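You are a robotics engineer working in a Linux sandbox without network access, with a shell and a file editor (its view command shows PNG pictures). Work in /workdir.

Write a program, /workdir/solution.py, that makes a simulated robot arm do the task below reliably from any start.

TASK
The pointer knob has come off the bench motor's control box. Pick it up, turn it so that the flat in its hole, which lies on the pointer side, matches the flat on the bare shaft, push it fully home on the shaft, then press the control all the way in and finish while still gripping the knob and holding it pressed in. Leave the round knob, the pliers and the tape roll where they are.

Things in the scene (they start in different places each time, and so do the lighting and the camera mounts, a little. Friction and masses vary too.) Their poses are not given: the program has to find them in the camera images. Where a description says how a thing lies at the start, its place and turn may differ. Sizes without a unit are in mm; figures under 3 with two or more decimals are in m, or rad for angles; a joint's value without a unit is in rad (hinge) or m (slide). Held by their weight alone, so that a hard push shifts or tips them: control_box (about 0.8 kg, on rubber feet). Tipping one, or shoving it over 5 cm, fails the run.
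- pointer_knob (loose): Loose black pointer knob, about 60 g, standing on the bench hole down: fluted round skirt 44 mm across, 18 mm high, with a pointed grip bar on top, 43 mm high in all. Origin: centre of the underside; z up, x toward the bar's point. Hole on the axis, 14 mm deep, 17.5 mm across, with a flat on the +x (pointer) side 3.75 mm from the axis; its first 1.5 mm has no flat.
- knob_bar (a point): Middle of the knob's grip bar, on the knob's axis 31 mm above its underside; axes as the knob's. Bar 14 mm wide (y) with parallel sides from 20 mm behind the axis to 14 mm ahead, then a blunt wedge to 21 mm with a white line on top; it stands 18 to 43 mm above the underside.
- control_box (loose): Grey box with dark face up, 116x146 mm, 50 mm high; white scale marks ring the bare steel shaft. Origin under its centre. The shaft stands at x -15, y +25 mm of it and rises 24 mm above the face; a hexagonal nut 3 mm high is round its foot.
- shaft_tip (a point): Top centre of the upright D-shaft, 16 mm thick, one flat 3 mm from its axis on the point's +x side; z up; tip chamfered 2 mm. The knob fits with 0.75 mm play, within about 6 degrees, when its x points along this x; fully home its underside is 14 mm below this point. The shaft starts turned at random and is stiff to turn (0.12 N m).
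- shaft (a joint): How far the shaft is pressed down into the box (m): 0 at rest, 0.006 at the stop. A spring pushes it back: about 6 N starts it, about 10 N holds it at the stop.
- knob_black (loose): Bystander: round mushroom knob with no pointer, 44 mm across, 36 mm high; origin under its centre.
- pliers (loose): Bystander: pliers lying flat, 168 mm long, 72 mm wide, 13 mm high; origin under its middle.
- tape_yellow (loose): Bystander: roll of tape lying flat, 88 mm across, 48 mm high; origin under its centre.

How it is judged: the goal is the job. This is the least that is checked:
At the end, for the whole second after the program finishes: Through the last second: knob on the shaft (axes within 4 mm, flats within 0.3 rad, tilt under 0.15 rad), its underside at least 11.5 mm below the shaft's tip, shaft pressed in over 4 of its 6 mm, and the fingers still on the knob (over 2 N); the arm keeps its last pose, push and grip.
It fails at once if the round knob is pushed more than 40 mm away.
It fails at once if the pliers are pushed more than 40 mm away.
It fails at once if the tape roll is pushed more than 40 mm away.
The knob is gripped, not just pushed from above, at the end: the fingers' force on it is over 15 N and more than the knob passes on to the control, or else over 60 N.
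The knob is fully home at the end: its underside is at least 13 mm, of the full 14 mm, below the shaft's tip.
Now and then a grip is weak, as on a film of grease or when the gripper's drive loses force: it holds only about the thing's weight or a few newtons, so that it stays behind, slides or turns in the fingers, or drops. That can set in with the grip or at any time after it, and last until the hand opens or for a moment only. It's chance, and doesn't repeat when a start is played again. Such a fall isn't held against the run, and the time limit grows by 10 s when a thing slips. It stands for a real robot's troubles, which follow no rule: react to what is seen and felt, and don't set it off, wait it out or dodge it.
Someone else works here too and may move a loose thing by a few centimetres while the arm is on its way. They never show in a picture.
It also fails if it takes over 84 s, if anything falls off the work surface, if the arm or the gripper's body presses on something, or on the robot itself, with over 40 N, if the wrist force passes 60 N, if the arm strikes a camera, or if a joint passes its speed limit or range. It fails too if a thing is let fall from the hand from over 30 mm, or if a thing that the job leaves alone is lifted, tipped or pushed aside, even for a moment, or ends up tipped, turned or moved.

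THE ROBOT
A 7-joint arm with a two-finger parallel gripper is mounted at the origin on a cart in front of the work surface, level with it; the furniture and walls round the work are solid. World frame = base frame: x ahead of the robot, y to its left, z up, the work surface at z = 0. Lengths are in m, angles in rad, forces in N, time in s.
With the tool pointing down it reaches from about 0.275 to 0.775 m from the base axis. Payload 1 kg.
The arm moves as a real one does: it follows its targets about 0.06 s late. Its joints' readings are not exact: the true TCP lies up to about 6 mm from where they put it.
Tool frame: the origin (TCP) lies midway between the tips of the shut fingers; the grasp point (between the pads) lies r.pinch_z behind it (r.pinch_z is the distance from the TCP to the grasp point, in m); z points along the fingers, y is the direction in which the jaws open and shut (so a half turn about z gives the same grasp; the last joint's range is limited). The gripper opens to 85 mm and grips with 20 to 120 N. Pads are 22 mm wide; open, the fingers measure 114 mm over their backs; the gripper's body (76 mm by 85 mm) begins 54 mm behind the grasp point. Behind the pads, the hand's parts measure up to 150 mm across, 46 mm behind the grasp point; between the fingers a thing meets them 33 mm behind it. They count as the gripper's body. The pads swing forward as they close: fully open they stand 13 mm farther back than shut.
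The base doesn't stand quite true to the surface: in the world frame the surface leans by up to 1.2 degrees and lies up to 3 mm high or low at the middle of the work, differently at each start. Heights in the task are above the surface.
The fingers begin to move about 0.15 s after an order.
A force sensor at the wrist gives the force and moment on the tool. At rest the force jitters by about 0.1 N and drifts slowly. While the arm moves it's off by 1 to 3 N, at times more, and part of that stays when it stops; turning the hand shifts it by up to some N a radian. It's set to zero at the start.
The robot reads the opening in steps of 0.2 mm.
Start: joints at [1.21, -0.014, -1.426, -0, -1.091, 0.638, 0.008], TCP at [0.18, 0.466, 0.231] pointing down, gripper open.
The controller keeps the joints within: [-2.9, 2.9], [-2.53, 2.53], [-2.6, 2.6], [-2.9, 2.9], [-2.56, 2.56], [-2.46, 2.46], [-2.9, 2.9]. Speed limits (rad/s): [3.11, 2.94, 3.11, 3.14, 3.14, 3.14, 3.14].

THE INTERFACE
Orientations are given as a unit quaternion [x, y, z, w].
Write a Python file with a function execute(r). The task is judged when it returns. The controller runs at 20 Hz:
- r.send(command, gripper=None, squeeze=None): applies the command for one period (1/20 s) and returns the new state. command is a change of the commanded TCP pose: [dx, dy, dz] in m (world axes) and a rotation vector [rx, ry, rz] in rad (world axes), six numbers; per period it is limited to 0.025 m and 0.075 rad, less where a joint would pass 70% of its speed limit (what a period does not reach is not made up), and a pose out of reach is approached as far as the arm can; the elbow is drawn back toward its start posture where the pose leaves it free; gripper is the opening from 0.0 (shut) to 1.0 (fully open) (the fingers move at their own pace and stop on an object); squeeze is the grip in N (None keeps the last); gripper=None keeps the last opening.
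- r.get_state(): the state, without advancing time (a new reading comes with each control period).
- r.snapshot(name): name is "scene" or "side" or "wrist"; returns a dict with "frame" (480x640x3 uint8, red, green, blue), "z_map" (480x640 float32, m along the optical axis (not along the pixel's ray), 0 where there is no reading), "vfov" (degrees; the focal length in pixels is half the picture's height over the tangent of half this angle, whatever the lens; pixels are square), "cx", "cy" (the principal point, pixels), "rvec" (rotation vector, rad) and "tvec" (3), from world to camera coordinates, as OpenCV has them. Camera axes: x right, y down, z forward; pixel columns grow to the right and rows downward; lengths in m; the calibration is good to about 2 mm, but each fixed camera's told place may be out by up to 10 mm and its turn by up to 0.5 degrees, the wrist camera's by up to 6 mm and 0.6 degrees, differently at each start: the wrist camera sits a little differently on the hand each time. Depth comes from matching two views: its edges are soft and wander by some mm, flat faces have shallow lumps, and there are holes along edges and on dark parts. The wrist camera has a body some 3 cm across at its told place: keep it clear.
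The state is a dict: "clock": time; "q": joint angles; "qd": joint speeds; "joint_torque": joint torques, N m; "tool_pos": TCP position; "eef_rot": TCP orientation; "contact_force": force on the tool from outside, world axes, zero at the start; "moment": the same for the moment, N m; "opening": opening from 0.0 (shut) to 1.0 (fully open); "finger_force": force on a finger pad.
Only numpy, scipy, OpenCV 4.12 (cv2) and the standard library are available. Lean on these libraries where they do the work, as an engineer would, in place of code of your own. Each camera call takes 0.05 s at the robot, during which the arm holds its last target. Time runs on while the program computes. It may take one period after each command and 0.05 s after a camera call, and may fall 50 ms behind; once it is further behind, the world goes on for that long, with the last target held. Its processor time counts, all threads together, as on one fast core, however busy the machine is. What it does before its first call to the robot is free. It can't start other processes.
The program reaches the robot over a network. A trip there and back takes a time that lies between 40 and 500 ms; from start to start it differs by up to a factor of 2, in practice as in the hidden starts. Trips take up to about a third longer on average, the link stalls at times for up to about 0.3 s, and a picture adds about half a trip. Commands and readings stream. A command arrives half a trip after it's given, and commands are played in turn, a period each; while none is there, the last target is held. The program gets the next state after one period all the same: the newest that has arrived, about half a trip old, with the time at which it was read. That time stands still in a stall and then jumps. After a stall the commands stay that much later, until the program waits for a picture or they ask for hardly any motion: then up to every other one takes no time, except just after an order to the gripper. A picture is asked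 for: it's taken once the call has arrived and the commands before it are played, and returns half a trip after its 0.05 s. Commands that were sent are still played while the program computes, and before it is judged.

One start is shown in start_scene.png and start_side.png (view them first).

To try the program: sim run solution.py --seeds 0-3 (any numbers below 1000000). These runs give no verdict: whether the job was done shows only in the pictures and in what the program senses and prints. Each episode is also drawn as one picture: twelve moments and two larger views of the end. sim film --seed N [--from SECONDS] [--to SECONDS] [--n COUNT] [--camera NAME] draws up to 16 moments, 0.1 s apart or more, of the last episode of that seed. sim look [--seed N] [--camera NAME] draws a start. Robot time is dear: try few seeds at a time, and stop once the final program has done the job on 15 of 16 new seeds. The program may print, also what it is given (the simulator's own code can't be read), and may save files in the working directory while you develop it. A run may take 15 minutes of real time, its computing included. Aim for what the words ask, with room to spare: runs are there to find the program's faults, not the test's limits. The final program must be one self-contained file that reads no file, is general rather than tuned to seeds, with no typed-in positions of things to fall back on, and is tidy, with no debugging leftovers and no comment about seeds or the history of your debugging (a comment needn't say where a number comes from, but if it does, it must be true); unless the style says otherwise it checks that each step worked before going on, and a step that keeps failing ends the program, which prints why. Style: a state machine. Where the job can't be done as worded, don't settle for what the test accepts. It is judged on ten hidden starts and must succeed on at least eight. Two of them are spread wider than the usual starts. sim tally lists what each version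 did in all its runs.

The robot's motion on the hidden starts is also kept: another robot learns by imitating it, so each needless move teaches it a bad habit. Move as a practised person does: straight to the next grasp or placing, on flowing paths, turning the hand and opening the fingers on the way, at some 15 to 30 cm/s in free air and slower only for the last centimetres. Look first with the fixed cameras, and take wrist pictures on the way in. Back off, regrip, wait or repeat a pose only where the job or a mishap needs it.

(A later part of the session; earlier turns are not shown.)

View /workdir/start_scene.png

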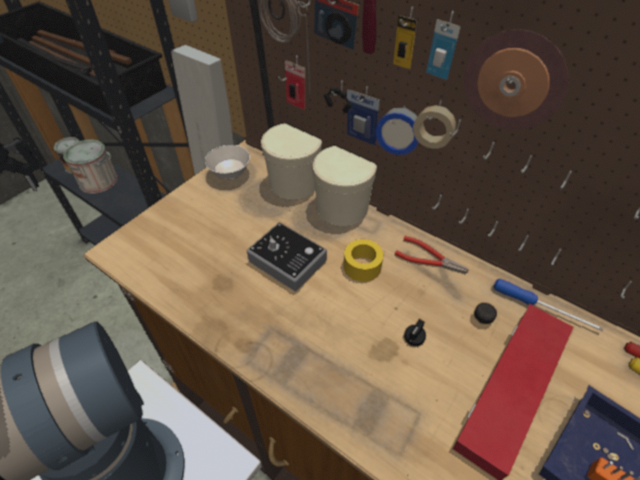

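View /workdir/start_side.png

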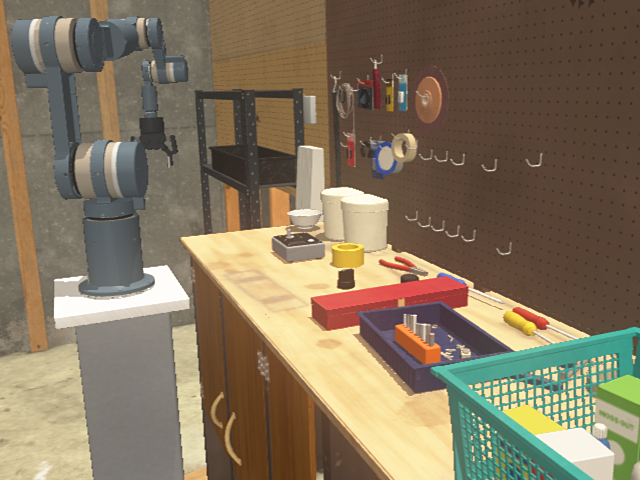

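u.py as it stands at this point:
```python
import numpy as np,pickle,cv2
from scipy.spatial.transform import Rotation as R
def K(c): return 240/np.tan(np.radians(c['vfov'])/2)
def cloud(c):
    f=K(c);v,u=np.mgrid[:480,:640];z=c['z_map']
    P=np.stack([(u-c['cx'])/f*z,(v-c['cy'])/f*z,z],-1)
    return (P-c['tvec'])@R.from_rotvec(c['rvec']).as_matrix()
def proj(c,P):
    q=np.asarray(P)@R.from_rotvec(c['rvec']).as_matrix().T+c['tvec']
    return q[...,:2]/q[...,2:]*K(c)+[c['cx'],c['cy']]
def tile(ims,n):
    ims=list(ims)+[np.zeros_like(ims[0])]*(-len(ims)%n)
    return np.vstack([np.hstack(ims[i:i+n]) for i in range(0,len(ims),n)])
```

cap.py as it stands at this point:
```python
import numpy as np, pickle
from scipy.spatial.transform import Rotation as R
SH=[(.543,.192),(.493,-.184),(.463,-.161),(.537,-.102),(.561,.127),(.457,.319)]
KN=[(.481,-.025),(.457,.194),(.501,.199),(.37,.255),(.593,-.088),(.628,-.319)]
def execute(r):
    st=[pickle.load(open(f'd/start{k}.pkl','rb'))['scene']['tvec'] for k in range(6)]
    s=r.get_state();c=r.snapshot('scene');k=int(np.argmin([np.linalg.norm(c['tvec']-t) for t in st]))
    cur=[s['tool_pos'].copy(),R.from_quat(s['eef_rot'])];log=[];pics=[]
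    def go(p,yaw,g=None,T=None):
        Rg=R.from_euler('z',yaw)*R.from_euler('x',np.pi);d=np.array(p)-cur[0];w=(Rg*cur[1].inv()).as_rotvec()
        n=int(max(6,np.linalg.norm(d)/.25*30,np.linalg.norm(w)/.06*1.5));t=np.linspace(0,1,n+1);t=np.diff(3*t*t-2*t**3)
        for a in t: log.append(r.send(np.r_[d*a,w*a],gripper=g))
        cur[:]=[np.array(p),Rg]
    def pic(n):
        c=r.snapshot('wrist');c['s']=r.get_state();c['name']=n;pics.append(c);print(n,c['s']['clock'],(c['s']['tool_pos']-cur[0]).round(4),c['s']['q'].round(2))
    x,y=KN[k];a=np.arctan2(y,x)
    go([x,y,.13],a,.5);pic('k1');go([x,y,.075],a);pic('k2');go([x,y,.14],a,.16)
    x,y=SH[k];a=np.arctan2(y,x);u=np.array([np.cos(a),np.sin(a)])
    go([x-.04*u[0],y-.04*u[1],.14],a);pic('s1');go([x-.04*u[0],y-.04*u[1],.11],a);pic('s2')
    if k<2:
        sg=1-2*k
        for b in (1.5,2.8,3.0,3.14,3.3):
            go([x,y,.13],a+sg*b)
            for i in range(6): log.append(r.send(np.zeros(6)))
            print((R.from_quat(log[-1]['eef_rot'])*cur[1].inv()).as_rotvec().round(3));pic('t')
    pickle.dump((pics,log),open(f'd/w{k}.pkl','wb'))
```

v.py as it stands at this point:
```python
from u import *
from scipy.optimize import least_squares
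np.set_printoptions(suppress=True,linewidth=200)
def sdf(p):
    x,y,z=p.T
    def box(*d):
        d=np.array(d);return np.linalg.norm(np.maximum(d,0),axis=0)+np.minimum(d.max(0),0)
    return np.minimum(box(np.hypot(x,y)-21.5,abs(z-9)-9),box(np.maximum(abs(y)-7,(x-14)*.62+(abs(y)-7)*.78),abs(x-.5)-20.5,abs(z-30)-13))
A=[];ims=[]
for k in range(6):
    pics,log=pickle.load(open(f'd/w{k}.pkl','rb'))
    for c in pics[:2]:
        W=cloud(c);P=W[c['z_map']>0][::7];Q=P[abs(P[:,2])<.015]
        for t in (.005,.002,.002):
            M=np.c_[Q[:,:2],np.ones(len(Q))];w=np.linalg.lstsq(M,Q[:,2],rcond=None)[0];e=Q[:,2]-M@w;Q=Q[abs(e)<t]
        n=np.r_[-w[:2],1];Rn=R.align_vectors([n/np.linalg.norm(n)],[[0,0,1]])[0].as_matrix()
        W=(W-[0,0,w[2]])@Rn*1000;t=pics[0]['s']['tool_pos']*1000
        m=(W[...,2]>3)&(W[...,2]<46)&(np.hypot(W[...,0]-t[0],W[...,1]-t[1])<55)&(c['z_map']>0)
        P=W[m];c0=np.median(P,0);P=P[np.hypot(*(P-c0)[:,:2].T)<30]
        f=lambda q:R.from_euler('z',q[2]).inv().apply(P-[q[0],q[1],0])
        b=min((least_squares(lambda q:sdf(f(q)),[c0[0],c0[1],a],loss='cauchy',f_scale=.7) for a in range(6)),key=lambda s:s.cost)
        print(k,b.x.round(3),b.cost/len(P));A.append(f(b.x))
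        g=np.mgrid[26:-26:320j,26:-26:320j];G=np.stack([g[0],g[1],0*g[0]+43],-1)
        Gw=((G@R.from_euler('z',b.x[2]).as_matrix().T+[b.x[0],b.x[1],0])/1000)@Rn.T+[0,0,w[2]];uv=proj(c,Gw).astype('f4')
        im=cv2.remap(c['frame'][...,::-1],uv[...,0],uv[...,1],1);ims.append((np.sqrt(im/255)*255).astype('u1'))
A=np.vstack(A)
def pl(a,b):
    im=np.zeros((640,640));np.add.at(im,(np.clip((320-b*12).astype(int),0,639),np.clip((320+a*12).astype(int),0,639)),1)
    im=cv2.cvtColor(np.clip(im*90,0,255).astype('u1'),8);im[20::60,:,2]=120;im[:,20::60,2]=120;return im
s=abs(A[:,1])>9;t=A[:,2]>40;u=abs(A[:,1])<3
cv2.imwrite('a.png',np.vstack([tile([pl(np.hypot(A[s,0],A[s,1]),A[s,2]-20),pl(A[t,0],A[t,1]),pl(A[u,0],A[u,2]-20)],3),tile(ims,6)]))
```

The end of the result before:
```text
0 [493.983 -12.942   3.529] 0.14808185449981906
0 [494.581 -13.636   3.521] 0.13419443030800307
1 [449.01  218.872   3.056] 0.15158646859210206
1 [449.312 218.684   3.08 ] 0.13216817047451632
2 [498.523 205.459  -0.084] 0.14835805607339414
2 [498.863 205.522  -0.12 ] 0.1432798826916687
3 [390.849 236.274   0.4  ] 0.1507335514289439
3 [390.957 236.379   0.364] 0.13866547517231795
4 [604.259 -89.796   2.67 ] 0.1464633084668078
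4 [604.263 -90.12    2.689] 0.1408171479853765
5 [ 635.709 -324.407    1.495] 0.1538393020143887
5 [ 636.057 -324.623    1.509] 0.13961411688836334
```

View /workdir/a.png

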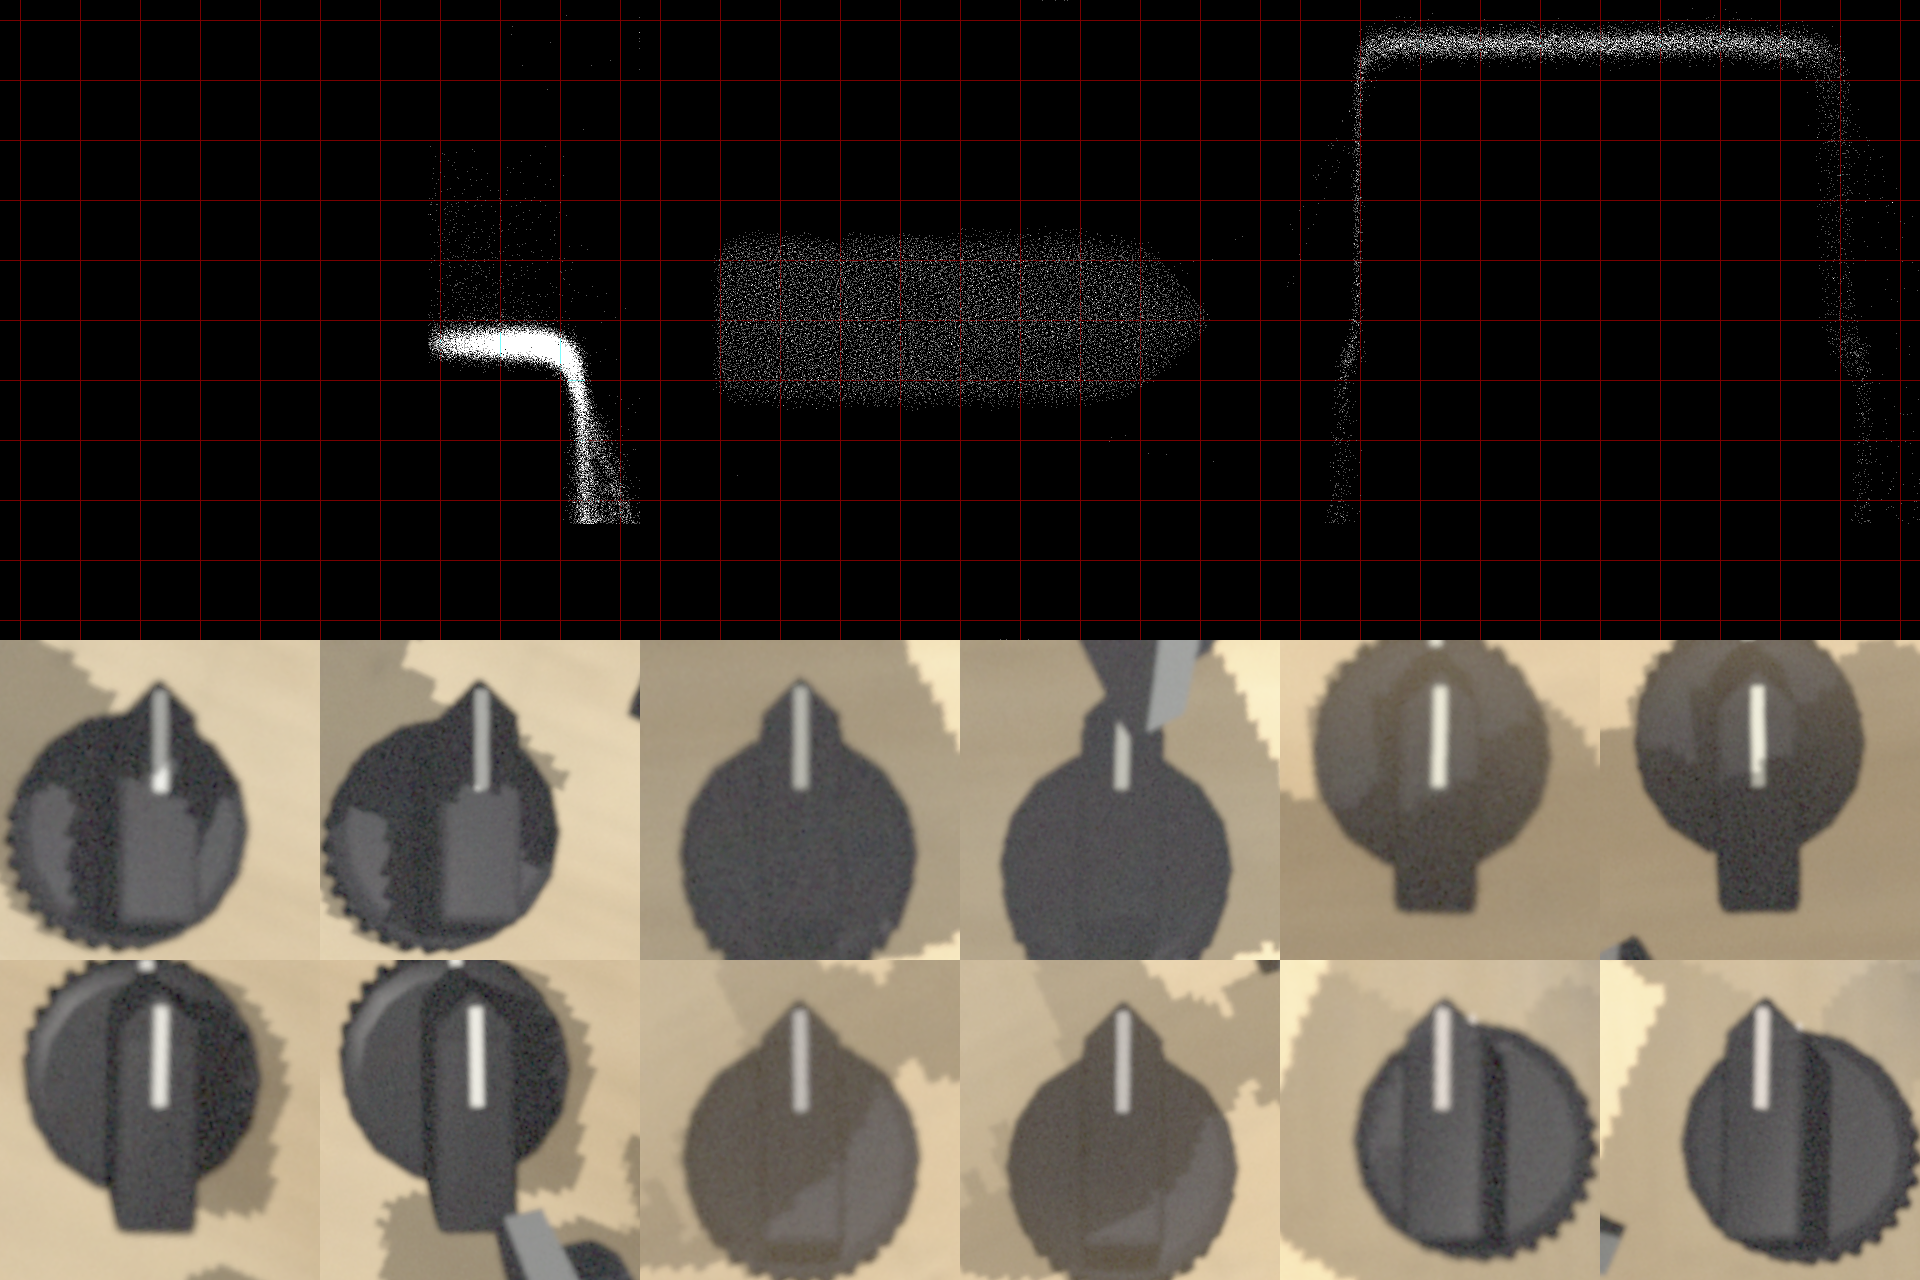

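```bash
cd /workdir; cat > p1.py <<'E'
"""Put the pointer knob back on the control box's D-shaft and hold the control pressed in.

The scene camera finds the knob and the shaft. One wrist picture before the grasp refines the
knob; one before the insertion shows the held knob and the shaft together, so that camera and
joint errors cancel. The insertion and the press are guided by the wrist force.
"""
from collections import Counter
from enum import Enum, auto

import cv2
import numpy as np
from scipy.interpolate import BPoly
from scipy.optimize import least_squares
from scipy.spatial import cKDTree
from scipy.spatial.transform import RigidTransform, Rotation

cv2.setNumThreads(1)

MM = 1e-3
UP = np.array([0.0, 0.0, 1.0])

# The things
SKIRT_RADIUS, SKIRT_HEIGHT = 21.5 * MM, 18 * MM
KNOB_HEIGHT, BAR_WIDTH, HOLE_DEPTH = 43 * MM, 14 * MM, 14 * MM
BOX_HEIGHT, BOX_AREA = 50 * MM, 116 * 146 * MM ** 2
SHAFT_RADIUS, SHAFT_FLAT, SHAFT_HEIGHT, SHAFT_TRAVEL = 8 * MM, 3 * MM, 24 * MM, 6 * MM
CHAMFER, NUT_RADIUS, NUT_HEIGHT = 2 * MM, 11.3 * MM, 3 * MM

# The robot
PERIOD = 0.05
FULL_OPENING = 85 * MM
PAD_HALF_WIDTH = 11 * MM
REACH = (0.275, 0.775)
CAMERA_IN_TOOL = RigidTransform.from_components(
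    [0.06628, 0.01660, -0.14184], Rotation.from_rotvec([-0.20754, -0.20894, 1.55982]))


class Failure(Exception):
    """The job cannot go on."""


# ---------------------------------------------------------------- geometry

def pose(position=(0, 0, 0), rotvec=(0, 0, 0)):
    return RigidTransform.from_components(position, Rotation.from_rotvec(rotvec))


def axis(frame, index):
    return frame.as_matrix()[:3, index]


def heading(frame):
    x = axis(frame, 0)
    return np.arctan2(x[1], x[0])


def angle_between(a, b):
    return np.arccos(np.clip(a @ b, -1, 1))


def wrap(angle):
    return (angle + np.pi) % (2 * np.pi) - np.pi


def azimuth(position):
    return np.arctan2(position[1], position[0])


def standing(position, normal, yaw):
    """The frame at `position` with z along `normal` and x turned to `yaw`."""
    lean = Rotation.align_vectors(normal, UP)[0]
    return RigidTransform.from_components(position, lean * Rotation.from_rotvec(UP * yaw))


class Plane:
    """A nearly level plane, fitted to the points that stay within each tolerance in turn."""

    def __init__(self, points, tolerances):
        points = points[::max(1, len(points) // 3000)].astype(float)
        terms = np.c_[points[:, :2], np.ones(len(points))]
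        self.coeffs = np.array([0, 0, np.median(points[:, 2])])
        for tolerance in tolerances:
            near = np.abs(self.height(points)) < tolerance
            self.coeffs = np.linalg.lstsq(terms[near], points[near, 2], rcond=None)[0]
        self.normal = np.r_[-self.coeffs[:2], 1]
        self.normal /= np.linalg.norm(self.normal)

    def height(self, points):
        a, b, c = self.coeffs.tolist()
        return points[..., 2] - a * points[..., 0] - b * points[..., 1] - c

    def point(self, xy, height=0.0):
        return np.r_[xy[:2], self.coeffs @ np.r_[xy[:2], 1] + height]


class Grid:
    """A view from above of the area within reach."""
    CELL, CORNER, SHAPE = 4 * MM, np.array([0.0, -0.9]), (225, 450)

    @classmethod
    def cells(cls, points):
        index = ((points[:, :2] - cls.CORNER) / cls.CELL).astype(int)
        return tuple(np.clip(index, 0, np.subtract(cls.SHAPE, 1)).T)

    @classmethod
    def clusters(cls, points):
        """Indices of the points in each patch of touching cells, largest patch first."""
        cells = cls.cells(points)
        filled = np.zeros(cls.SHAPE, np.uint8)
        filled[cells] = 1
        _, labels, stats, _ = cv2.connectedComponentsWithStats(filled)
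        areas, labels = stats[1:, cv2.CC_STAT_AREA], labels[cells]
        return [np.flatnonzero(labels == i + 1) for i in np.argsort(-areas) if areas[i] >= 25]


def inside(outline, points, margin):
    """Which points lie within `margin` of a convex, anticlockwise outline, seen from above."""
    edges = np.roll(outline, -1, axis=0) - outline
    outward = np.c_[edges[:, 1], -edges[:, 0]] / np.linalg.norm(edges, axis=1, keepdims=True)
    return (points[:, :2] @ outward.T - (outline * outward).sum(1)).max(1) < margin


# ---------------------------------------------------------------- pictures

class View:
    """One picture, with its depth as world points."""

    def __init__(self, shot, stride):
        self.focal = len(shot["frame"]) / 2 / np.tan(np.radians(shot["vfov"]) / 2)
        self.centre = np.array([shot["cx"], shot["cy"]])
        self.camera = pose(shot["tvec"], shot["rvec"]).inv()
        self.depth = shot["z_map"]
        self.grey = cv2.cvtColor(shot["frame"], cv2.COLOR_RGB2GRAY).astype(np.float32)
        rows, cols = np.nonzero(self.depth[::stride, ::stride] > 0)
        self.pixels = np.c_[cols, rows] * stride
        self.points = self.unproject(self.pixels)
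        reach = np.hypot(self.points[:, 0], self.points[:, 1])
        keep = (self.points[:, 0] > 0.1) & (reach > 0.2) & (reach < 0.9) & (self.points[:, 2] > -0.04)
        self.pixels, self.points = self.pixels[keep], self.points[keep]
        self.shade = shot["frame"][self.pixels[:, 1], self.pixels[:, 0]].max(1)

    @property
    def eye(self):
        return self.camera.translation

    @property
    def tool(self):
        """Where the tool was when a wrist picture was taken."""
        return self.camera * CAMERA_IN_TOOL.inv()

    def rays(self, pixels):
        local = np.c_[(pixels - self.centre) / self.focal, np.ones(len(pixels))]
        return local @ self.camera.as_matrix()[:3, :3].T

    def unproject(self, pixels):
        return self.eye + self.rays(pixels) * self.depth[pixels[:, 1], pixels[:, 0], None]

    def project(self, points):
        local = (points - self.eye) @ self.camera.as_matrix()[:3, :3]
        return local[..., :2] / local[..., 2:] * self.focal + self.centre

    def sample(self, frame, xs, ys, z):
        """The brightness on the grid xs by ys at height z in `frame`."""
        grid = np.stack(np.broadcast_arrays(xs[:, None], ys[None], z), -1)
        pixels = self.project(frame.apply(grid.reshape(-1, 3))).reshape(len(xs), len(ys), 2)
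        return cv2.remap(self.grey, pixels.astype(np.float32), None, cv2.INTER_LINEAR,
                         borderMode=cv2.BORDER_REPLICATE)

    def bench(self):
        low = np.abs(self.points[:, 2]) < 0.03
        if low.sum() < 500:
            raise Failure("the bench is not in view")
        return Plane(self.points[low], np.array([12, 6, 4, 3]) * MM)

    def box_face(self, bench):
        """Indices of the points on the control box's dark face, or None."""
        height = bench.height(self.points)
        level = np.flatnonzero(np.abs(height - BOX_HEIGHT) < 4 * MM)
        wood = np.percentile(self.shade[np.abs(height) < 4 * MM], 75)
        level = level[self.shade[level] < 0.5 * wood]
        for cluster in Grid.clusters(self.points[level]):
            width, length = sorted(cv2.minAreaRect(self.points[level[cluster], :2].astype(np.float32))[1])
            if width > 0.03 and 0.06 < length < 0.19:
                return level[cluster]
        return None

    def outline(self, indices):
        hull = cv2.convexHull(self.points[indices, :2].astype(np.float32))
        return cv2.approxPolyDP(hull, 1.5 * MM, True)[:, 0].astype(float)


def mount_error(view, opening):
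    """How far the wrist camera misplaces things, in tool axes, judged by the open far pad."""
    x, y, z = view.tool.inv().apply(view.points).T
    pad = (np.abs(z + 20 * MM) < 8 * MM) & (y < 0) & (y > -opening / 2 - 14 * MM) & (x > -15 * MM)
    if pad.sum() < 100:
        return None
    front = np.percentile(x[pad], 85)
    inner_face = pad & (x < front - 5 * MM) & (x > front - 17 * MM) & (y > np.percentile(y[pad], 90) - 4 * MM)
    inner = np.median(y[inner_face])
    ledge = ((np.abs(z + 39 * MM) < 9 * MM) & (np.abs(y - inner + 1.3 * MM) < 0.9 * MM)
             & (x < front - 3 * MM) & (x > front - 17 * MM))
    if ledge.sum() < 8:
        return None
    error = np.array([front - PAD_HALF_WIDTH, inner + opening / 2, np.median(z[ledge]) + 38.7 * MM])
    return error if np.abs(error).max() < 9 * MM else None


# ---------------------------------------------------------------- the knob

def knob_distance(points):
    """Signed distance from the knob's surface, for points in its own frame."""
    def solid(*sides):
        sides = np.array(sides)
        return np.linalg.norm(np.maximum(sides, 0), axis=0) + np.minimum(sides.max(0), 0)

    x, y, z = points.T
    side = np.abs(y) - BAR_WIDTH / 2
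    wedge = (x - 14 * MM + side) * np.sqrt(0.5)
    skirt = solid(np.hypot(x, y) - SKIRT_RADIUS, np.maximum(-z, z - SKIRT_HEIGHT))
    bar = solid(np.maximum(side, wedge), -x - 20 * MM, np.maximum(SKIRT_HEIGHT / 2 - z, z - KNOB_HEIGHT))
    return np.minimum(skirt, bar)


def fit_knob(points, guess, free, noise, count=500):
    """Refine `guess` in the `free` ones of (x, y, z, rx, ry, rz). Returns it and the share of points it explains."""
    local = guess.inv().apply(points[np.linspace(0, len(points) - 1, min(count, len(points))).astype(int)])
    units = np.array([MM, MM, MM, 0.04, 0.04, 0.04])

    def change(values):
        full = np.zeros(6)
        full[free] = values
        return full * units

    def residuals(values):
        step = change(values)
        return knob_distance((local - step[:3]) @ cv2.Rodrigues(step[3:])[0]) / noise

    fit = least_squares(residuals, np.zeros(len(free)), loss="cauchy", ftol=1e-3, max_nfev=30)
    step = change(fit.x)
    return guess * pose(step[:3], step[3:]), np.mean(np.abs(fit.fun) < 2)


def line_contrast(view, knob):
    """How much brighter the bar's top is on the pointer's half than on the other."""
    along, across = np.linspace(5, 16, 8) * MM, np.linspace(-4, 4, 9) * MM
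    ahead, behind = (np.median(view.sample(knob, side * along, across, KNOB_HEIGHT).max(1)) for side in (1, -1))
    return (ahead - behind) / (ahead + behind + 1)


def fit_standing_knob(view, points, bench, floor, noise):
    """The knob standing on a surface `floor` above the bench, and how well it fits."""
    top = points[bench.height(points) - floor > 34 * MM, :2]
    if len(top) < 12:
        return None, 0.0
    along = np.linalg.eigh(np.cov(top.T))[1][:, 1]
    knob = standing(bench.point(top.mean(0), floor), bench.normal, azimuth(along))
    if line_contrast(view, knob) < 0:
        knob = knob * pose(rotvec=UP * np.pi)
    knob, share = fit_knob(points, knob, [0, 1, 5], noise)
    return knob, share if line_contrast(view, knob) > 0.1 else 0.0


def knob_candidates(view, bench):
    """Dark, knob-sized lumps on the bench or on the box: their points and the height they rest at."""
    height = bench.height(view.points)
    wood = np.percentile(view.shade[np.abs(height) < 4 * MM], 75)
    dark = (view.shade < 0.5 * wood) & (height > 8 * MM) & (height < 0.125)
    points, height = view.points[dark], height[dark]
    floor = np.zeros(len(points))
    face = view.box_face(bench)
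    if face is not None:
        floor[inside(view.outline(face), points, 7 * MM)] = BOX_HEIGHT
    clear = (height - floor > 8 * MM) & ((height < 0.055) | (floor > 0))
    points, floor = points[clear], floor[clear]
    for cluster in Grid.clusters(points):
        width, length = sorted(cv2.minAreaRect(points[cluster, :2].astype(np.float32))[1])
        if width > 0.022 and 0.032 < length < 0.08:
            yield points[cluster], np.median(floor[cluster])


def fit_held_knob(view, error, expected):
    """The knob in the closed fingers, as this picture shows it, and how well it fits."""
    x, y, z = (view.tool.inv().apply(view.points) - error).T
    near = (np.abs(x) < 45 * MM) & (np.abs(y) < 26 * MM) & (np.abs(z - 3 * MM) < 36 * MM)
    fingers = (np.abs(y) > BAR_WIDTH / 2 - 1.5 * MM) & (x < PAD_HALF_WIDTH + 3 * MM) & (z < 1 * MM)
    points = view.points[near & ~fingers]
    if len(points) < 200:
        return None, 0.0
    guess = view.tool * pose(error) * expected
    guess, _ = fit_knob(points, guess, [0, 2, 4], 3 * MM, count=200)
    return fit_knob(points, guess, [0, 1, 2, 4], 0.7 * MM, count=1500)


# ---------------------------------------------------------------- the shaft

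def d_distance(x, y):
    """Signed distance from the shaft's cross-section."""
    return np.maximum(np.hypot(x, y) - SHAFT_RADIUS, x - SHAFT_FLAT)


def d_section(z, inset=0.0):
    radius, flat = SHAFT_RADIUS - inset, SHAFT_FLAT - inset
    angles = np.linspace(np.arccos(flat / radius), 2 * np.pi - np.arccos(flat / radius), 16)
    return np.c_[radius * np.cos(angles), radius * np.sin(angles), np.full(len(angles), z)]


def locate_shaft(view, bench):
    """A frame at the middle of the bright post on the box's face, level with the tip, or None."""
    face = view.box_face(bench)
    if face is None:
        return None
    plane = Plane(view.points[face], np.array([5, 3, 2]) * MM)
    post = np.flatnonzero(np.abs(plane.height(view.points) - 21 * MM) < 7 * MM)
    post = post[inside(view.outline(face), view.points[post], 0.0)]
    if len(post) < 5:
        return None
    weight = np.zeros(Grid.SHAPE, np.float32)
    np.add.at(weight, Grid.cells(view.points[post]), view.shade[post].astype(np.float32) ** 2)
    peak = np.unravel_index(cv2.GaussianBlur(weight, (0, 0), 1.0).argmax(), Grid.SHAPE)
    offset = view.points[post, :2] - (Grid.CORNER + (np.array(peak) + 0.5) * Grid.CELL)
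    middle = view.points[post[np.linalg.norm(offset, axis=1) < 12 * MM]].mean(0)
    return standing(plane.point(middle, SHAFT_HEIGHT), plane.normal, 0.0)


def rough_shaft_turn(view, post):
    """The shaft from afar: the best match among drawings of it at every turn."""
    zoom, half, play = 4, 13, 5
    middle = view.project(post.apply([0, 0, -SHAFT_HEIGHT / 2]))
    size = 2 * (half + play) + 1
    patch = cv2.resize(cv2.getRectSubPix(view.grey, (size, size), tuple(middle)), None,
                       fx=zoom, fy=zoom, interpolation=cv2.INTER_CUBIC)
    angles = np.linspace(0, 2 * np.pi, 16, endpoint=False)
    nut = np.c_[NUT_RADIUS * np.cos(angles), NUT_RADIUS * np.sin(angles), np.full(16, NUT_HEIGHT - SHAFT_HEIGHT)]
    side = np.r_[d_section(NUT_HEIGHT - SHAFT_HEIGHT), d_section(-CHAMFER)]
    parts = ((nut, 1.0), (side, 0.5), (d_section(-CHAMFER / 2, CHAMFER / 4), 0.9))

    def match(yaw):
        turned = post * pose(rotvec=UP * yaw)
        drawing = np.zeros(((2 * half + 1) * zoom,) * 2, np.uint8)
        for corners, brightness in parts:
            pixels = (view.project(turned.apply(corners)) - middle + half + 0.5) * zoom
            hull = cv2.convexHull(np.round(pixels * 16).astype(np.int32))
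            cv2.fillConvexPoly(drawing, hull, 255 * brightness, shift=4)
        drawing = cv2.GaussianBlur(drawing.astype(np.float32), (0, 0), 0.8 * zoom)
        return cv2.matchTemplate(patch, drawing, cv2.TM_CCOEFF_NORMED).max()

    return post * pose(rotvec=UP * max(np.linspace(-np.pi, np.pi, 24, endpoint=False), key=match))


def fit_shaft(view, post):
    """The shaft from close by: its outline in the depth picture. None if that is no D."""
    half, level = 50, -SHAFT_HEIGHT * 0.45
    corner = np.round(view.project(post.translation)).astype(int) - half
    if (corner < 0).any() or (corner + 2 * half > view.depth.shape[::-1]).any():
        return None
    pixels = np.stack(np.meshgrid(np.arange(2 * half), np.arange(2 * half)), -1).reshape(-1, 2) + corner
    to_post = post.inv()
    x, y, z = to_post.apply(view.unproject(pixels)).T
    mask = ((z > level) & (z < 5 * MM) & (np.hypot(x, y) < 18 * MM)).reshape(2 * half, -1).astype(np.uint8)
    contours, _ = cv2.findContours(cv2.medianBlur(mask, 3), cv2.RETR_EXTERNAL, cv2.CHAIN_APPROX_NONE)
    if not contours:
        return None
    rays = to_post.rotation.apply(view.rays(max(contours, key=len)[:, 0] + corner))
    eye = to_post.apply(view.eye)
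    levels = np.linspace(level, -CHAMFER, 4)[:, None, None]
    crossings = eye[:2] + rays[:, :2] * (levels - eye[2]) / rays[:, 2:]

    def residuals(values):
        x, y = np.moveaxis(crossings - values[:2] * MM, -1, 0)
        c, s = np.cos(values[2]), np.sin(values[2])
        return d_distance(c * x + s * y, c * y - s * x).min(0) / MM - values[3]

    # The middle of the D lies about 2 mm behind the axis.
    starts = [np.array([2 * np.cos(a), 2 * np.sin(a), a, 0]) for a in np.linspace(-np.pi, np.pi, 24)]
    fit = least_squares(residuals, min(starts, key=lambda v: np.abs(residuals(v)).sum()),
                        loss="soft_l1", f_scale=0.4, ftol=1e-4)
    if np.mean(np.abs(fit.fun)) > 0.55 or abs(fit.x[3]) > 1.0:
        return None
    return post * pose([*fit.x[:2] * MM, 0], UP * fit.x[2])


def sharpen_shaft_turn(view, shaft):
    """Refine the turn so that the flat's edges in the colour picture run along y."""
    across, along = np.arange(-1.5, 5.5, 0.2) * MM, np.linspace(-5, 5, 25) * MM

    def sharpness(yaw):
        profile = view.sample(shaft * pose(rotvec=UP * yaw), across, along, -CHAMFER).mean(1)
        return np.sum(np.diff(profile) ** 2)

    return shaft * pose(rotvec=UP * max(np.linspace(-0.2, 0.2, 27), key=sharpness))
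E
cat > v.py <<'E'
from p1 import *
import pickle,time
np.set_printoptions(suppress=True,linewidth=200,precision=1)
for k in range(6):
    o=pickle.load(open(f'd/start{k}.pkl','rb'));t=time.time();v=View(o['scene'],1);b=v.bench();t1=time.time();p=locate_shaft(v,b);s=rough_shaft_turn(v,p);t2=time.time()
    print(k,'scene shaft',s.translation*1e3,np.degrees(heading(s)).round())
    for pts,fl in knob_candidates(v,b):
        kn,sh=fit_standing_knob(v,pts,b,fl,1.5*MM);print('   cand',pts.mean(0)*1e3,len(pts),fl,round(sh,2),kn is not None and (kn.translation*1e3,np.degrees(heading(kn)).round(),line_contrast(v,kn).round(2)))
    print('   t',t1-t,t2-t1,time.time()-t2)
    pics,log=pickle.load(open(f'd/w{k}.pkl','rb'))
    for c in pics[:2]:
        t=time.time();v=View(c,2);b=v.bench();e=mount_error(v,.5*.085);print('   err',e if e is None else e*1e3,end='')
        for pts,fl in knob_candidates(v,b):
            kn,sh=fit_standing_knob(v,pts,b,fl,.7*MM);print('   cand',len(pts),round(sh,2),kn is not None and (kn.translation*1e3,np.degrees(heading(kn)).round(),line_contrast(v,kn).round(2)),end='')
        print(' t',round(time.time()-t,3))
    for c in pics[2:]:
        t=time.time();v=View(c,2);b=v.bench();p=locate_shaft(v,b);s=p is not None and fit_shaft(v,p)
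        if s is None or s is False: print('   none',s);continue
        print('   shaft',s.translation*1e3,np.degrees([heading(s),heading(sharpen_shaft_turn(v,s))]),round(time.time()-t,3))
E
OMP_NUM_THREADS=1 python3 v.py
```

```text
0 scene shaft [543.3 196.3  88.6] -15.0
   cand [ 633.3 -356.9   34. ] 403 0.0 0.48 (array([ 639. , -354.8,    4. ]), np.float64(13.0), np.float32(0.2))
   cand [487.5 -18.4  35.1] 285 0.0 0.95 (array([493.4, -12. ,  10.9]), np.float64(-153.0), np.float32(0.11))
   cand [554.3 675.8  55.4] 223 0.0 0.0 (array([552.4, 681.1,  23.1]), np.float64(134.0), np.float32(0.0))
   t 0.035222530364990234 0.03685903549194336 0.029820919036865234
   err [-3.7  3.7 -2.9]   cand 1017 0.95 (array([493.9, -13.1,   7.5]), np.float64(-157.0), np.float32(0.43)) t 0.023
   err [-3.7  3.5 -4.5]   cand 1607 0.96 (array([494.5, -13.7,   7.5]), np.float64(-158.0), np.float32(0.45)) t 0.02
   shaft [548.6 195.7  84.5] [4.6 6.4] 0.024
   shaft [549.  195.4  84.4] [6.9 6.9] 0.025
   shaft [555.1 196.7  84.4] [5.4 8. ] 0.024
   shaft [555.1 202.3  84.5] [ 1.3 -5.7] 0.023
   none None
   none None
   none None
1 scene shaft [ 496.9 -180.9   67.2] -15.0
   cand [455.5 194.9  17.6] 255 0.0 0.0 (array([459.4, 203.3,  -7.1]), np.float64(177.0), np.float32(0.01))
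   cand [556.5 684.7  28.7] 190 0.0 0.0 (array([556.3, 690.5,  -4.1]), np.float64(120.0), np.float32(0.03))
   t 0.03272557258605957 0.03150510787963867 0.01683521270751953
   err [-0.1  1.7 -3.6]   cand 1073 0.92 (array([448.9, 218.7,   1.8]), np.float64(174.0), np.float32(0.66)) t 0.02
   err [-0.1  1.6 -4.6]   cand 1445 0.93 (array([449.2, 218.6,   1.9]), np.float64(178.0), np.float32(0.62)) t 0.021
   shaft [ 499.3 -186.    74.8] [-16.5 -19.2] 0.024
   shaft [ 499.5 -186.1   74.9] [-17.3 -18.2] 0.024
   shaft [ 498.5 -184.3   75. ] [-17.3  -5.8] 0.025
   shaft [ 500.  -183.5   75. ] [-21.3  -9.9] 0.023
   shaft [ 500.3 -183.9   74.9] [-13.4  -3.7] 0.023
   shaft [ 500.3 -183.7   74.8] [-22.9 -13.2] 0.024
   shaft [ 500.3 -183.5   74.7] [-21.  -18.4] 0.023
2 scene shaft [ 466.2 -157.7   73.7] -15.0
   cand [ 664.8 -364.    26.4] 416 0.0 0.5 (array([ 671.4, -363.8,   -4. ]), np.float64(5.0), np.float32(0.29))
   cand [499.9 199.   25.7] 272 0.0 0.93 (array([505.5, 206.9,   0.5]), np.float64(2.0), np.float32(0.21))
   cand [563.4 679.2  36.2] 153 0.0 0.0 (array([562.5, 682.4,   1.6]), np.float64(-38.0), np.float32(0.02))
   t 0.036281585693359375 0.03246927261352539 0.022217512130737305
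   err [-2.8 -2.5 -3.8]   cand 1049 0.94 (array([498.7, 205.4,   5.5]), np.float64(-4.0), np.float32(0.79)) t 0.021
   err [-2.6 -2.4 -3.2]   cand 1590 0.94 (array([499. , 205.5,   5.4]), np.float64(-6.0), np.float32(0.83)) t 0.019
   shaft [ 463.1 -156.5   80.4] [-9.3 -8.4] 0.024
   shaft [ 463.  -156.7   80.4] [-6.5 -8.2] 0.024
3 scene shaft [ 540.2 -100.9   69.3] 15.0
   cand [ 669.2 -309.6   21.4] 326 0.0 0.47 (array([ 674. , -305.6,   -8.2]), np.float64(35.0), np.float32(0.36))
   cand [634.  386.3  35.3] 154 0.0 0.0 (array([630.6, 383.8,   6.4]), np.float64(-32.0), np.float32(0.07))
   cand [365.9 252.   26.5] 239 0.0 0.0 (array([368.9, 262.2,   2.3]), np.float64(26.0), np.float32(0.07))
   cand [551.7 689.2  46.4] 149 0.0 0.0 (array([551.2, 695.2,  12.6]), np.float64(121.0), np.float32(0.04))
   t 0.02661275863647461 0.030910968780517578 0.026806354522705078
   err [-4.4  2.3 -2.2]   cand 983 0.92 (array([391.3, 236.4,   4.6]), np.float64(23.0), np.float32(0.77)) t 0.022
   err [-4.6  2.5 -1.8]   cand 1575 0.94 (array([391. , 236.4,   4.6]), np.float64(22.0), np.float32(0.77)) t 0.02
   shaft [ 541.4 -111.1   75. ] [19.3 18.4] 0.024
   shaft [ 541.3 -110.9   75. ] [17.6 17.6] 0.024
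4 scene shaft [562.4 134.   78.5] -30.0
   cand [ 620.1 -357.2   35.8] 401 0.0 0.0 (array([ 620.9, -353.4,    4.6]), np.float64(57.0), np.float32(0.04))
   cand [592.3 -89.   29. ] 283 0.0 0.0 (array([598.7, -83.6,   3.6]), np.float64(152.0), np.float32(0.09))
   cand [551.  685.6  32.6] 181 0.0 0.0 (array([551.6, 689.6,   0.6]), np.float64(139.0), np.float32(0.02))
   cand [514.6  45.8  30.8] 142 0.0 0.0 (array([516.8,  49.4,   4.2]), np.float64(162.0), np.float32(0.02))
   t 0.029332876205444336 0.031180858612060547 0.02926492691040039
   err [0.7 1.6 0.9]   cand 1083 0.95 (array([604.2, -89.8,   2. ]), np.float64(154.0), np.float32(0.52)) t 0.022
   err [0.8 1.6 0.7]   cand 1584 0.96 (array([604.2, -90.1,   2. ]), np.float64(157.0), np.float32(0.62))   cand 1752 0.0 (array([595.3,  23.4,   2.1]), np.float64(164.0), np.float32(0.01)) t 0.025
   shaft [573.7 127.2  75.7] [-16.6 -13.9] 0.024
   shaft [573.8 127.   75.7] [-16.2 -14.4] 0.024
5 scene shaft [458.5 323.7  77.5] -30.0
   cand [ 707.5 -293.7   24.1] 358 0.0 0.0 (array([ 706.1, -291.8,   -6.1]), np.float64(88.0), np.float32(0.04))
   cand [ 629.5 -317.2   19.6] 368 0.0 0.9 (array([ 637. , -315.1,   -6.3]), np.float64(79.0), np.float32(0.28))
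   cand [718.  517.2  40.1] 267 0.0 0.0 (array([719.7, 520. ,   5.1]), np.float64(109.0), np.float32(0.01))
   cand [559.6 681.1  39.8] 191 0.0 0.0 (array([556.4, 689. ,   7.8]), np.float64(127.0), np.float32(0.03))
   cand [608.1  73.8  25.1] 209 0.0 0.0 (array([606. ,  70. ,  -0.9]), np.float64(-60.0), np.float32(-0.04))
   t 0.029917478561401367 0.03371000289916992 0.03311896324157715
   err [ 4.1  3.1 -0.5]   cand 1416 0.0 (array([ 714.1, -301.1,   -4.1]), np.float64(84.0), np.float32(0.01))   cand 957 0.94 (array([ 635.8, -324.4,   -4.7]), np.float64(85.0), np.float32(0.64))   cand 145 0.0 False t 0.026
   err [ 4.2  3.  -0.7]   cand 2305 0.0 (array([ 714.2, -301.3,   -4.2]), np.float64(96.0), np.float32(0.02))   cand 1411 0.95 (array([ 636.1, -324.5,   -4.8]), np.float64(86.0), np.float32(0.65)) t 0.025
   shaft [468.  322.5  80. ] [13.5 15.2] 0.024
   shaft [468.4 322.7  80. ] [15.5 15.5] 0.025
```

```bash
cd /workdir; cat > v.py <<'E'
from p1 import *
from u import tile
import pickle,time
ims=[]
for k in range(6):
    pics,log=pickle.load(open(f'd/w{k}.pkl','rb'))
    for c in pics[2:]:
        v=View(c,2);b=v.bench();p=locate_shaft(v,b);s=p is not None and fit_shaft(v,p)
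        if s is None or s is False: 
            if p is None: print('nopost');continue
            s=p
        g=np.linspace(16,-16,270)*MM;im=v.sample(s,g,g,-CHAMFER);im=cv2.cvtColor(cv2.normalize(im,None,0,255,cv2.NORM_MINMAX).astype('u1'),8)
        for q in d_section(0): cv2.circle(im,(int(135-q[1]/MM*270/32),int(135-q[0]/MM*270/32)),1,(0,0,255),-1)
        cv2.putText(im,f'{k} {np.degrees(heading(s)):.1f} {np.degrees(heading(sharpen_shaft_turn(v,s))):.1f}',(5,20),0,.6,(0,255,0),2);ims.append(im)
cv2.imwrite('a.png',tile(ims,7))
E
OMP_NUM_THREADS=1 python3 v.py
```

View /workdir/a.png

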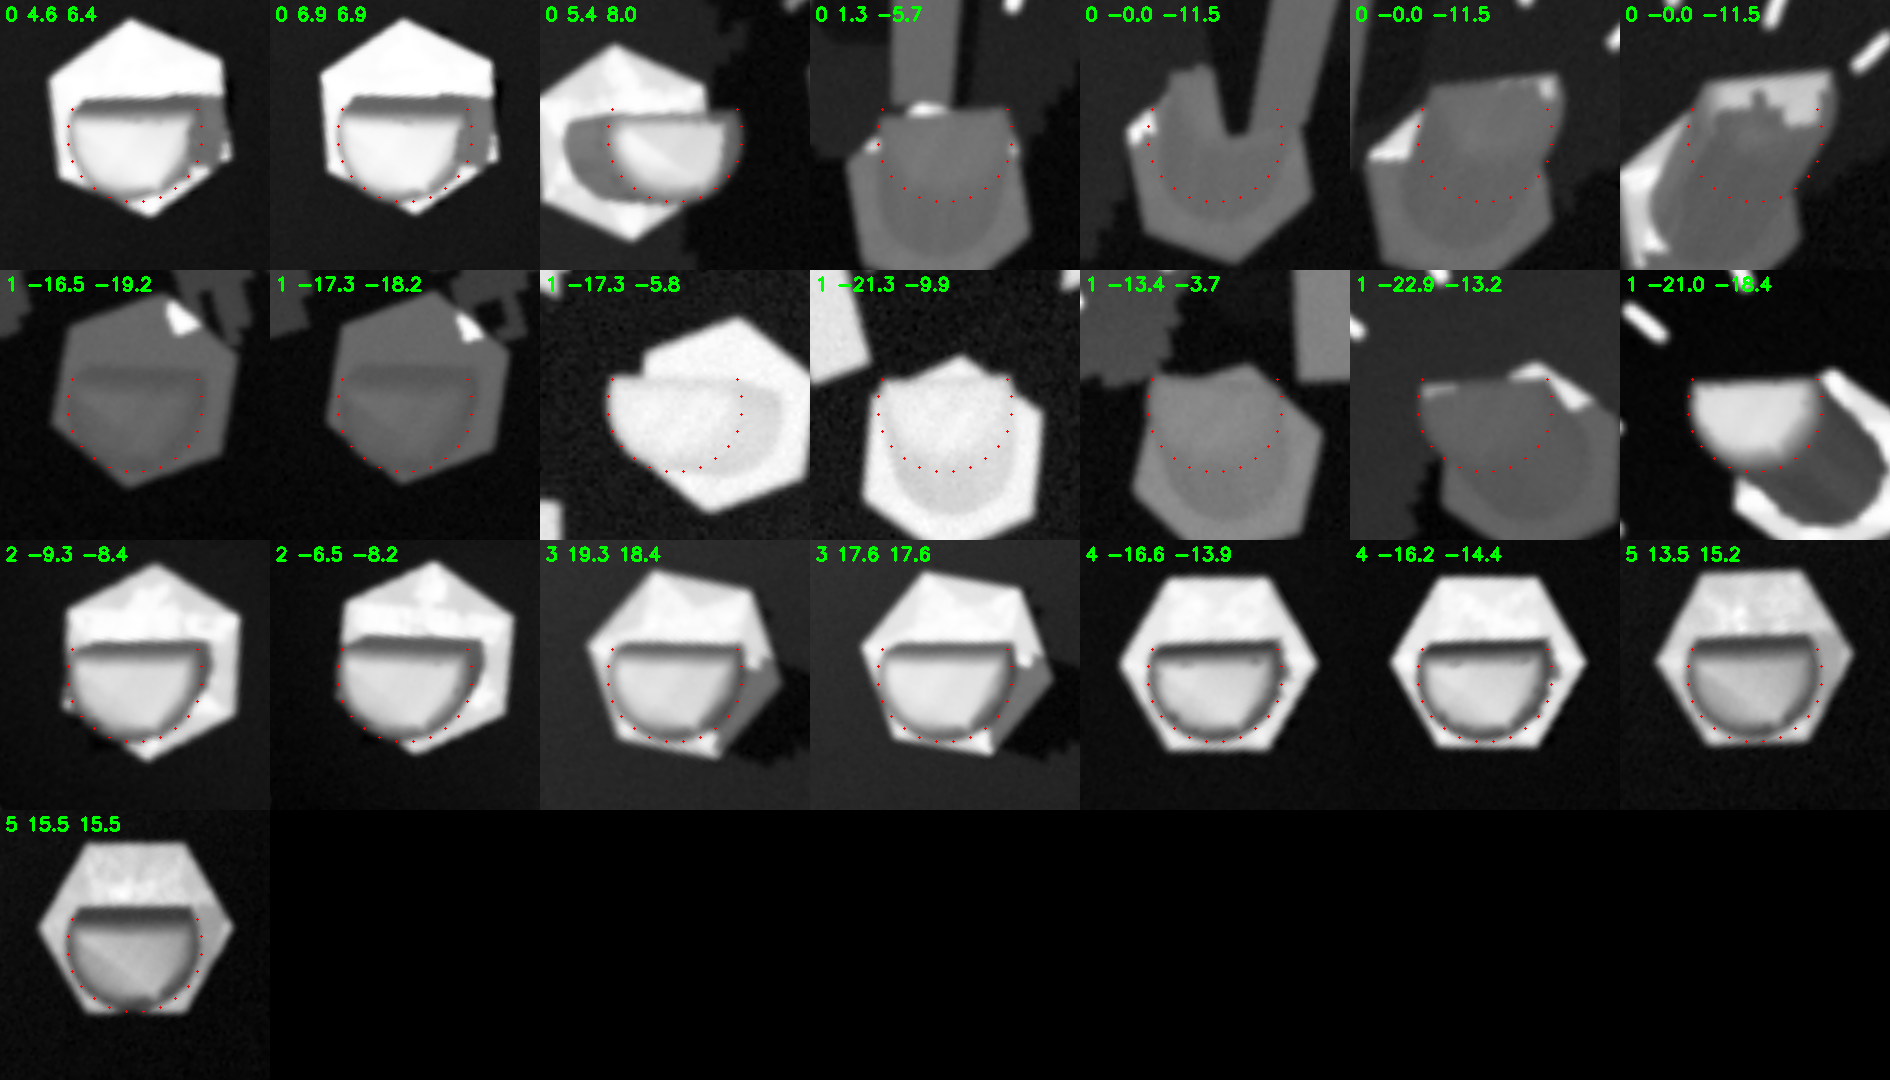

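```bash
cd /workdir; python3 - <<'E'
s=open('p1.py').read()
a=s.index('def line_contrast');b=s.index('def fit_standing_knob')
s=s[:a]+'''def line_contrast(view, knob):
    """How much more a thin bright line stands out on the pointer's half of the bar than on the other."""
    along, across = np.linspace(4, 16, 7) * MM, np.arange(-8, 9) * MM

    def ridge(side):
        top = view.sample(knob, side * along, across, KNOB_HEIGHT)
        peak, flanks = top[:, 4:-4], np.maximum(top[:, :-8], top[:, 8:])
        return np.median(((peak - flanks) / (peak + 10)).max(1))

    return ridge(1) - ridge(-1)


'''+s[b:]
s=s.replace('''    knob, share = fit_knob(points, knob, [0, 1, 5], noise)
    return knob, share if line_contrast(view, knob) > 0.1 else 0.0
''','''    return fit_knob(points, knob, [0, 1, 5], noise)
''')
s=s.replace('''        profile = view.sample(shaft * pose(rotvec=UP * yaw), across, along, -CHAMFER).mean(1)
        return np.sum(np.diff(profile) ** 2)
''','''        slopes = np.diff(view.sample(shaft * pose(rotvec=UP * yaw), across, along, -CHAMFER), axis=0)
        return np.sum(slopes.mean(1) ** 2) / np.sum(slopes ** 2 + 0.01)
''')
s=s.replace('''    return shaft * pose(rotvec=UP * max(np.linspace(-0.2, 0.2, 27), key=sharpness))
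''','''    yaw = max(np.linspace(-0.2, 0.2, 27), key=sharpness)
    return shaft * pose(rotvec=UP * yaw) if sharpness(yaw) > 0.8 else shaft
''')
open('p1.py','w').write(s)
E
cat > v.py <<'E'
from p1 import *
import pickle,time
np.set_printoptions(suppress=True,linewidth=200,precision=1)
for k in range(6):
    o=pickle.load(open(f'd/start{k}.pkl','rb'));t=time.time();v=View(o['scene'],1);b=v.bench()
    for pts,fl in knob_candidates(v,b):
        kn,sh=fit_standing_knob(v,pts,b,fl,1.5*MM);print(k,'   cand',pts.mean(0)*1e3,len(pts),fl,round(sh,2),kn is not None and (np.degrees(heading(kn)).round(),line_contrast(v,kn).round(2)))
    pics,log=pickle.load(open(f'd/w{k}.pkl','rb'))
    for c in pics[2:]:
        t=time.time();v=View(c,2);b=v.bench();p=locate_shaft(v,b);s=p is not None and fit_shaft(v,p)
        if s is None or s is False: continue
        print('   shaft',np.degrees([heading(s),heading(sharpen_shaft_turn(v,s))]),end='')
    print()
E
OMP_NUM_THREADS=1 python3 v.py
```

```text
0    cand [ 633.3 -356.9   34. ] 403 0.0 0.41 (np.float64(-129.0), np.float32(-0.01))
0    cand [487.5 -18.4  35.1] 285 0.0 0.95 (np.float64(-153.0), np.float32(0.41))
0    cand [554.3 675.8  55.4] 223 0.0 0.45 (np.float64(-48.0), np.float32(0.01))
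   shaft [4.6 4.6]   shaft [6.9 6.9]   shaft [5.4 5.4]   shaft [1.3 1.3]
1    cand [455.5 194.9  17.6] 255 0.0 0.96 (np.float64(177.0), np.float32(0.24))
1    cand [556.5 684.7  28.7] 190 0.0 0.49 (np.float64(-59.0), np.float32(-0.02))
   shaft [-16.5 -16.5]   shaft [-17.3 -17.3]   shaft [-17.3 -17.3]   shaft [-21.3 -21.3]   shaft [-13.4 -13.4]   shaft [-22.9 -22.9]   shaft [-21. -21.]
2    cand [ 664.8 -364.    26.4] 416 0.0 0.5 (np.float64(5.0), np.float32(0.0))
2    cand [499.9 199.   25.7] 272 0.0 0.93 (np.float64(2.0), np.float32(0.08))
2    cand [563.4 679.2  36.2] 153 0.0 0.46 (np.float64(-38.0), np.float32(0.02))
   shaft [-9.3 -9.3]   shaft [-6.5 -6.5]
3    cand [ 669.2 -309.6   21.4] 326 0.0 0.43 (np.float64(-147.0), np.float32(0.03))
3    cand [634.  386.3  35.3] 154 0.0 0.38 (np.float64(134.0), np.float32(0.06))
3    cand [365.9 252.   26.5] 239 0.0 0.93 (np.float64(26.0), np.float32(0.33))
3    cand [551.7 689.2  46.4] 149 0.0 0.53 (np.float64(-56.0), np.float32(0.0))
   shaft [19.3 19.3]   shaft [17.6 17.6]
4    cand [ 620.1 -357.2   35.8] 401 0.0 0.42 (np.float64(-121.0), np.float32(0.0))
4    cand [592.3 -89.   29. ] 283 0.0 0.97 (np.float64(152.0), np.float32(0.11))
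4    cand [551.  685.6  32.6] 181 0.0 0.49 (np.float64(-27.0), np.float32(0.01))
4    cand [514.6  45.8  30.8] 142 0.0 0.73 (np.float64(-20.0), np.float32(0.01))
   shaft [-16.6 -16.6]   shaft [-16.2 -16.2]
5    cand [ 707.5 -293.7   24.1] 358 0.0 0.43 (np.float64(-91.0), np.float32(-0.01))
5    cand [ 629.5 -317.2   19.6] 368 0.0 0.9 (np.float64(79.0), np.float32(0.13))
5    cand [718.  517.2  40.1] 267 0.0 0.39 (np.float64(109.0), np.float32(0.01))
5    cand [559.6 681.1  39.8] 191 0.0 0.52 (np.float64(-38.0), np.float32(0.0))
5    cand [608.1  73.8  25.1] 209 0.0 0.71 (np.float64(128.0), np.float32(0.0))
   shaft [13.5 13.5]   shaft [15.5 15.5]
```

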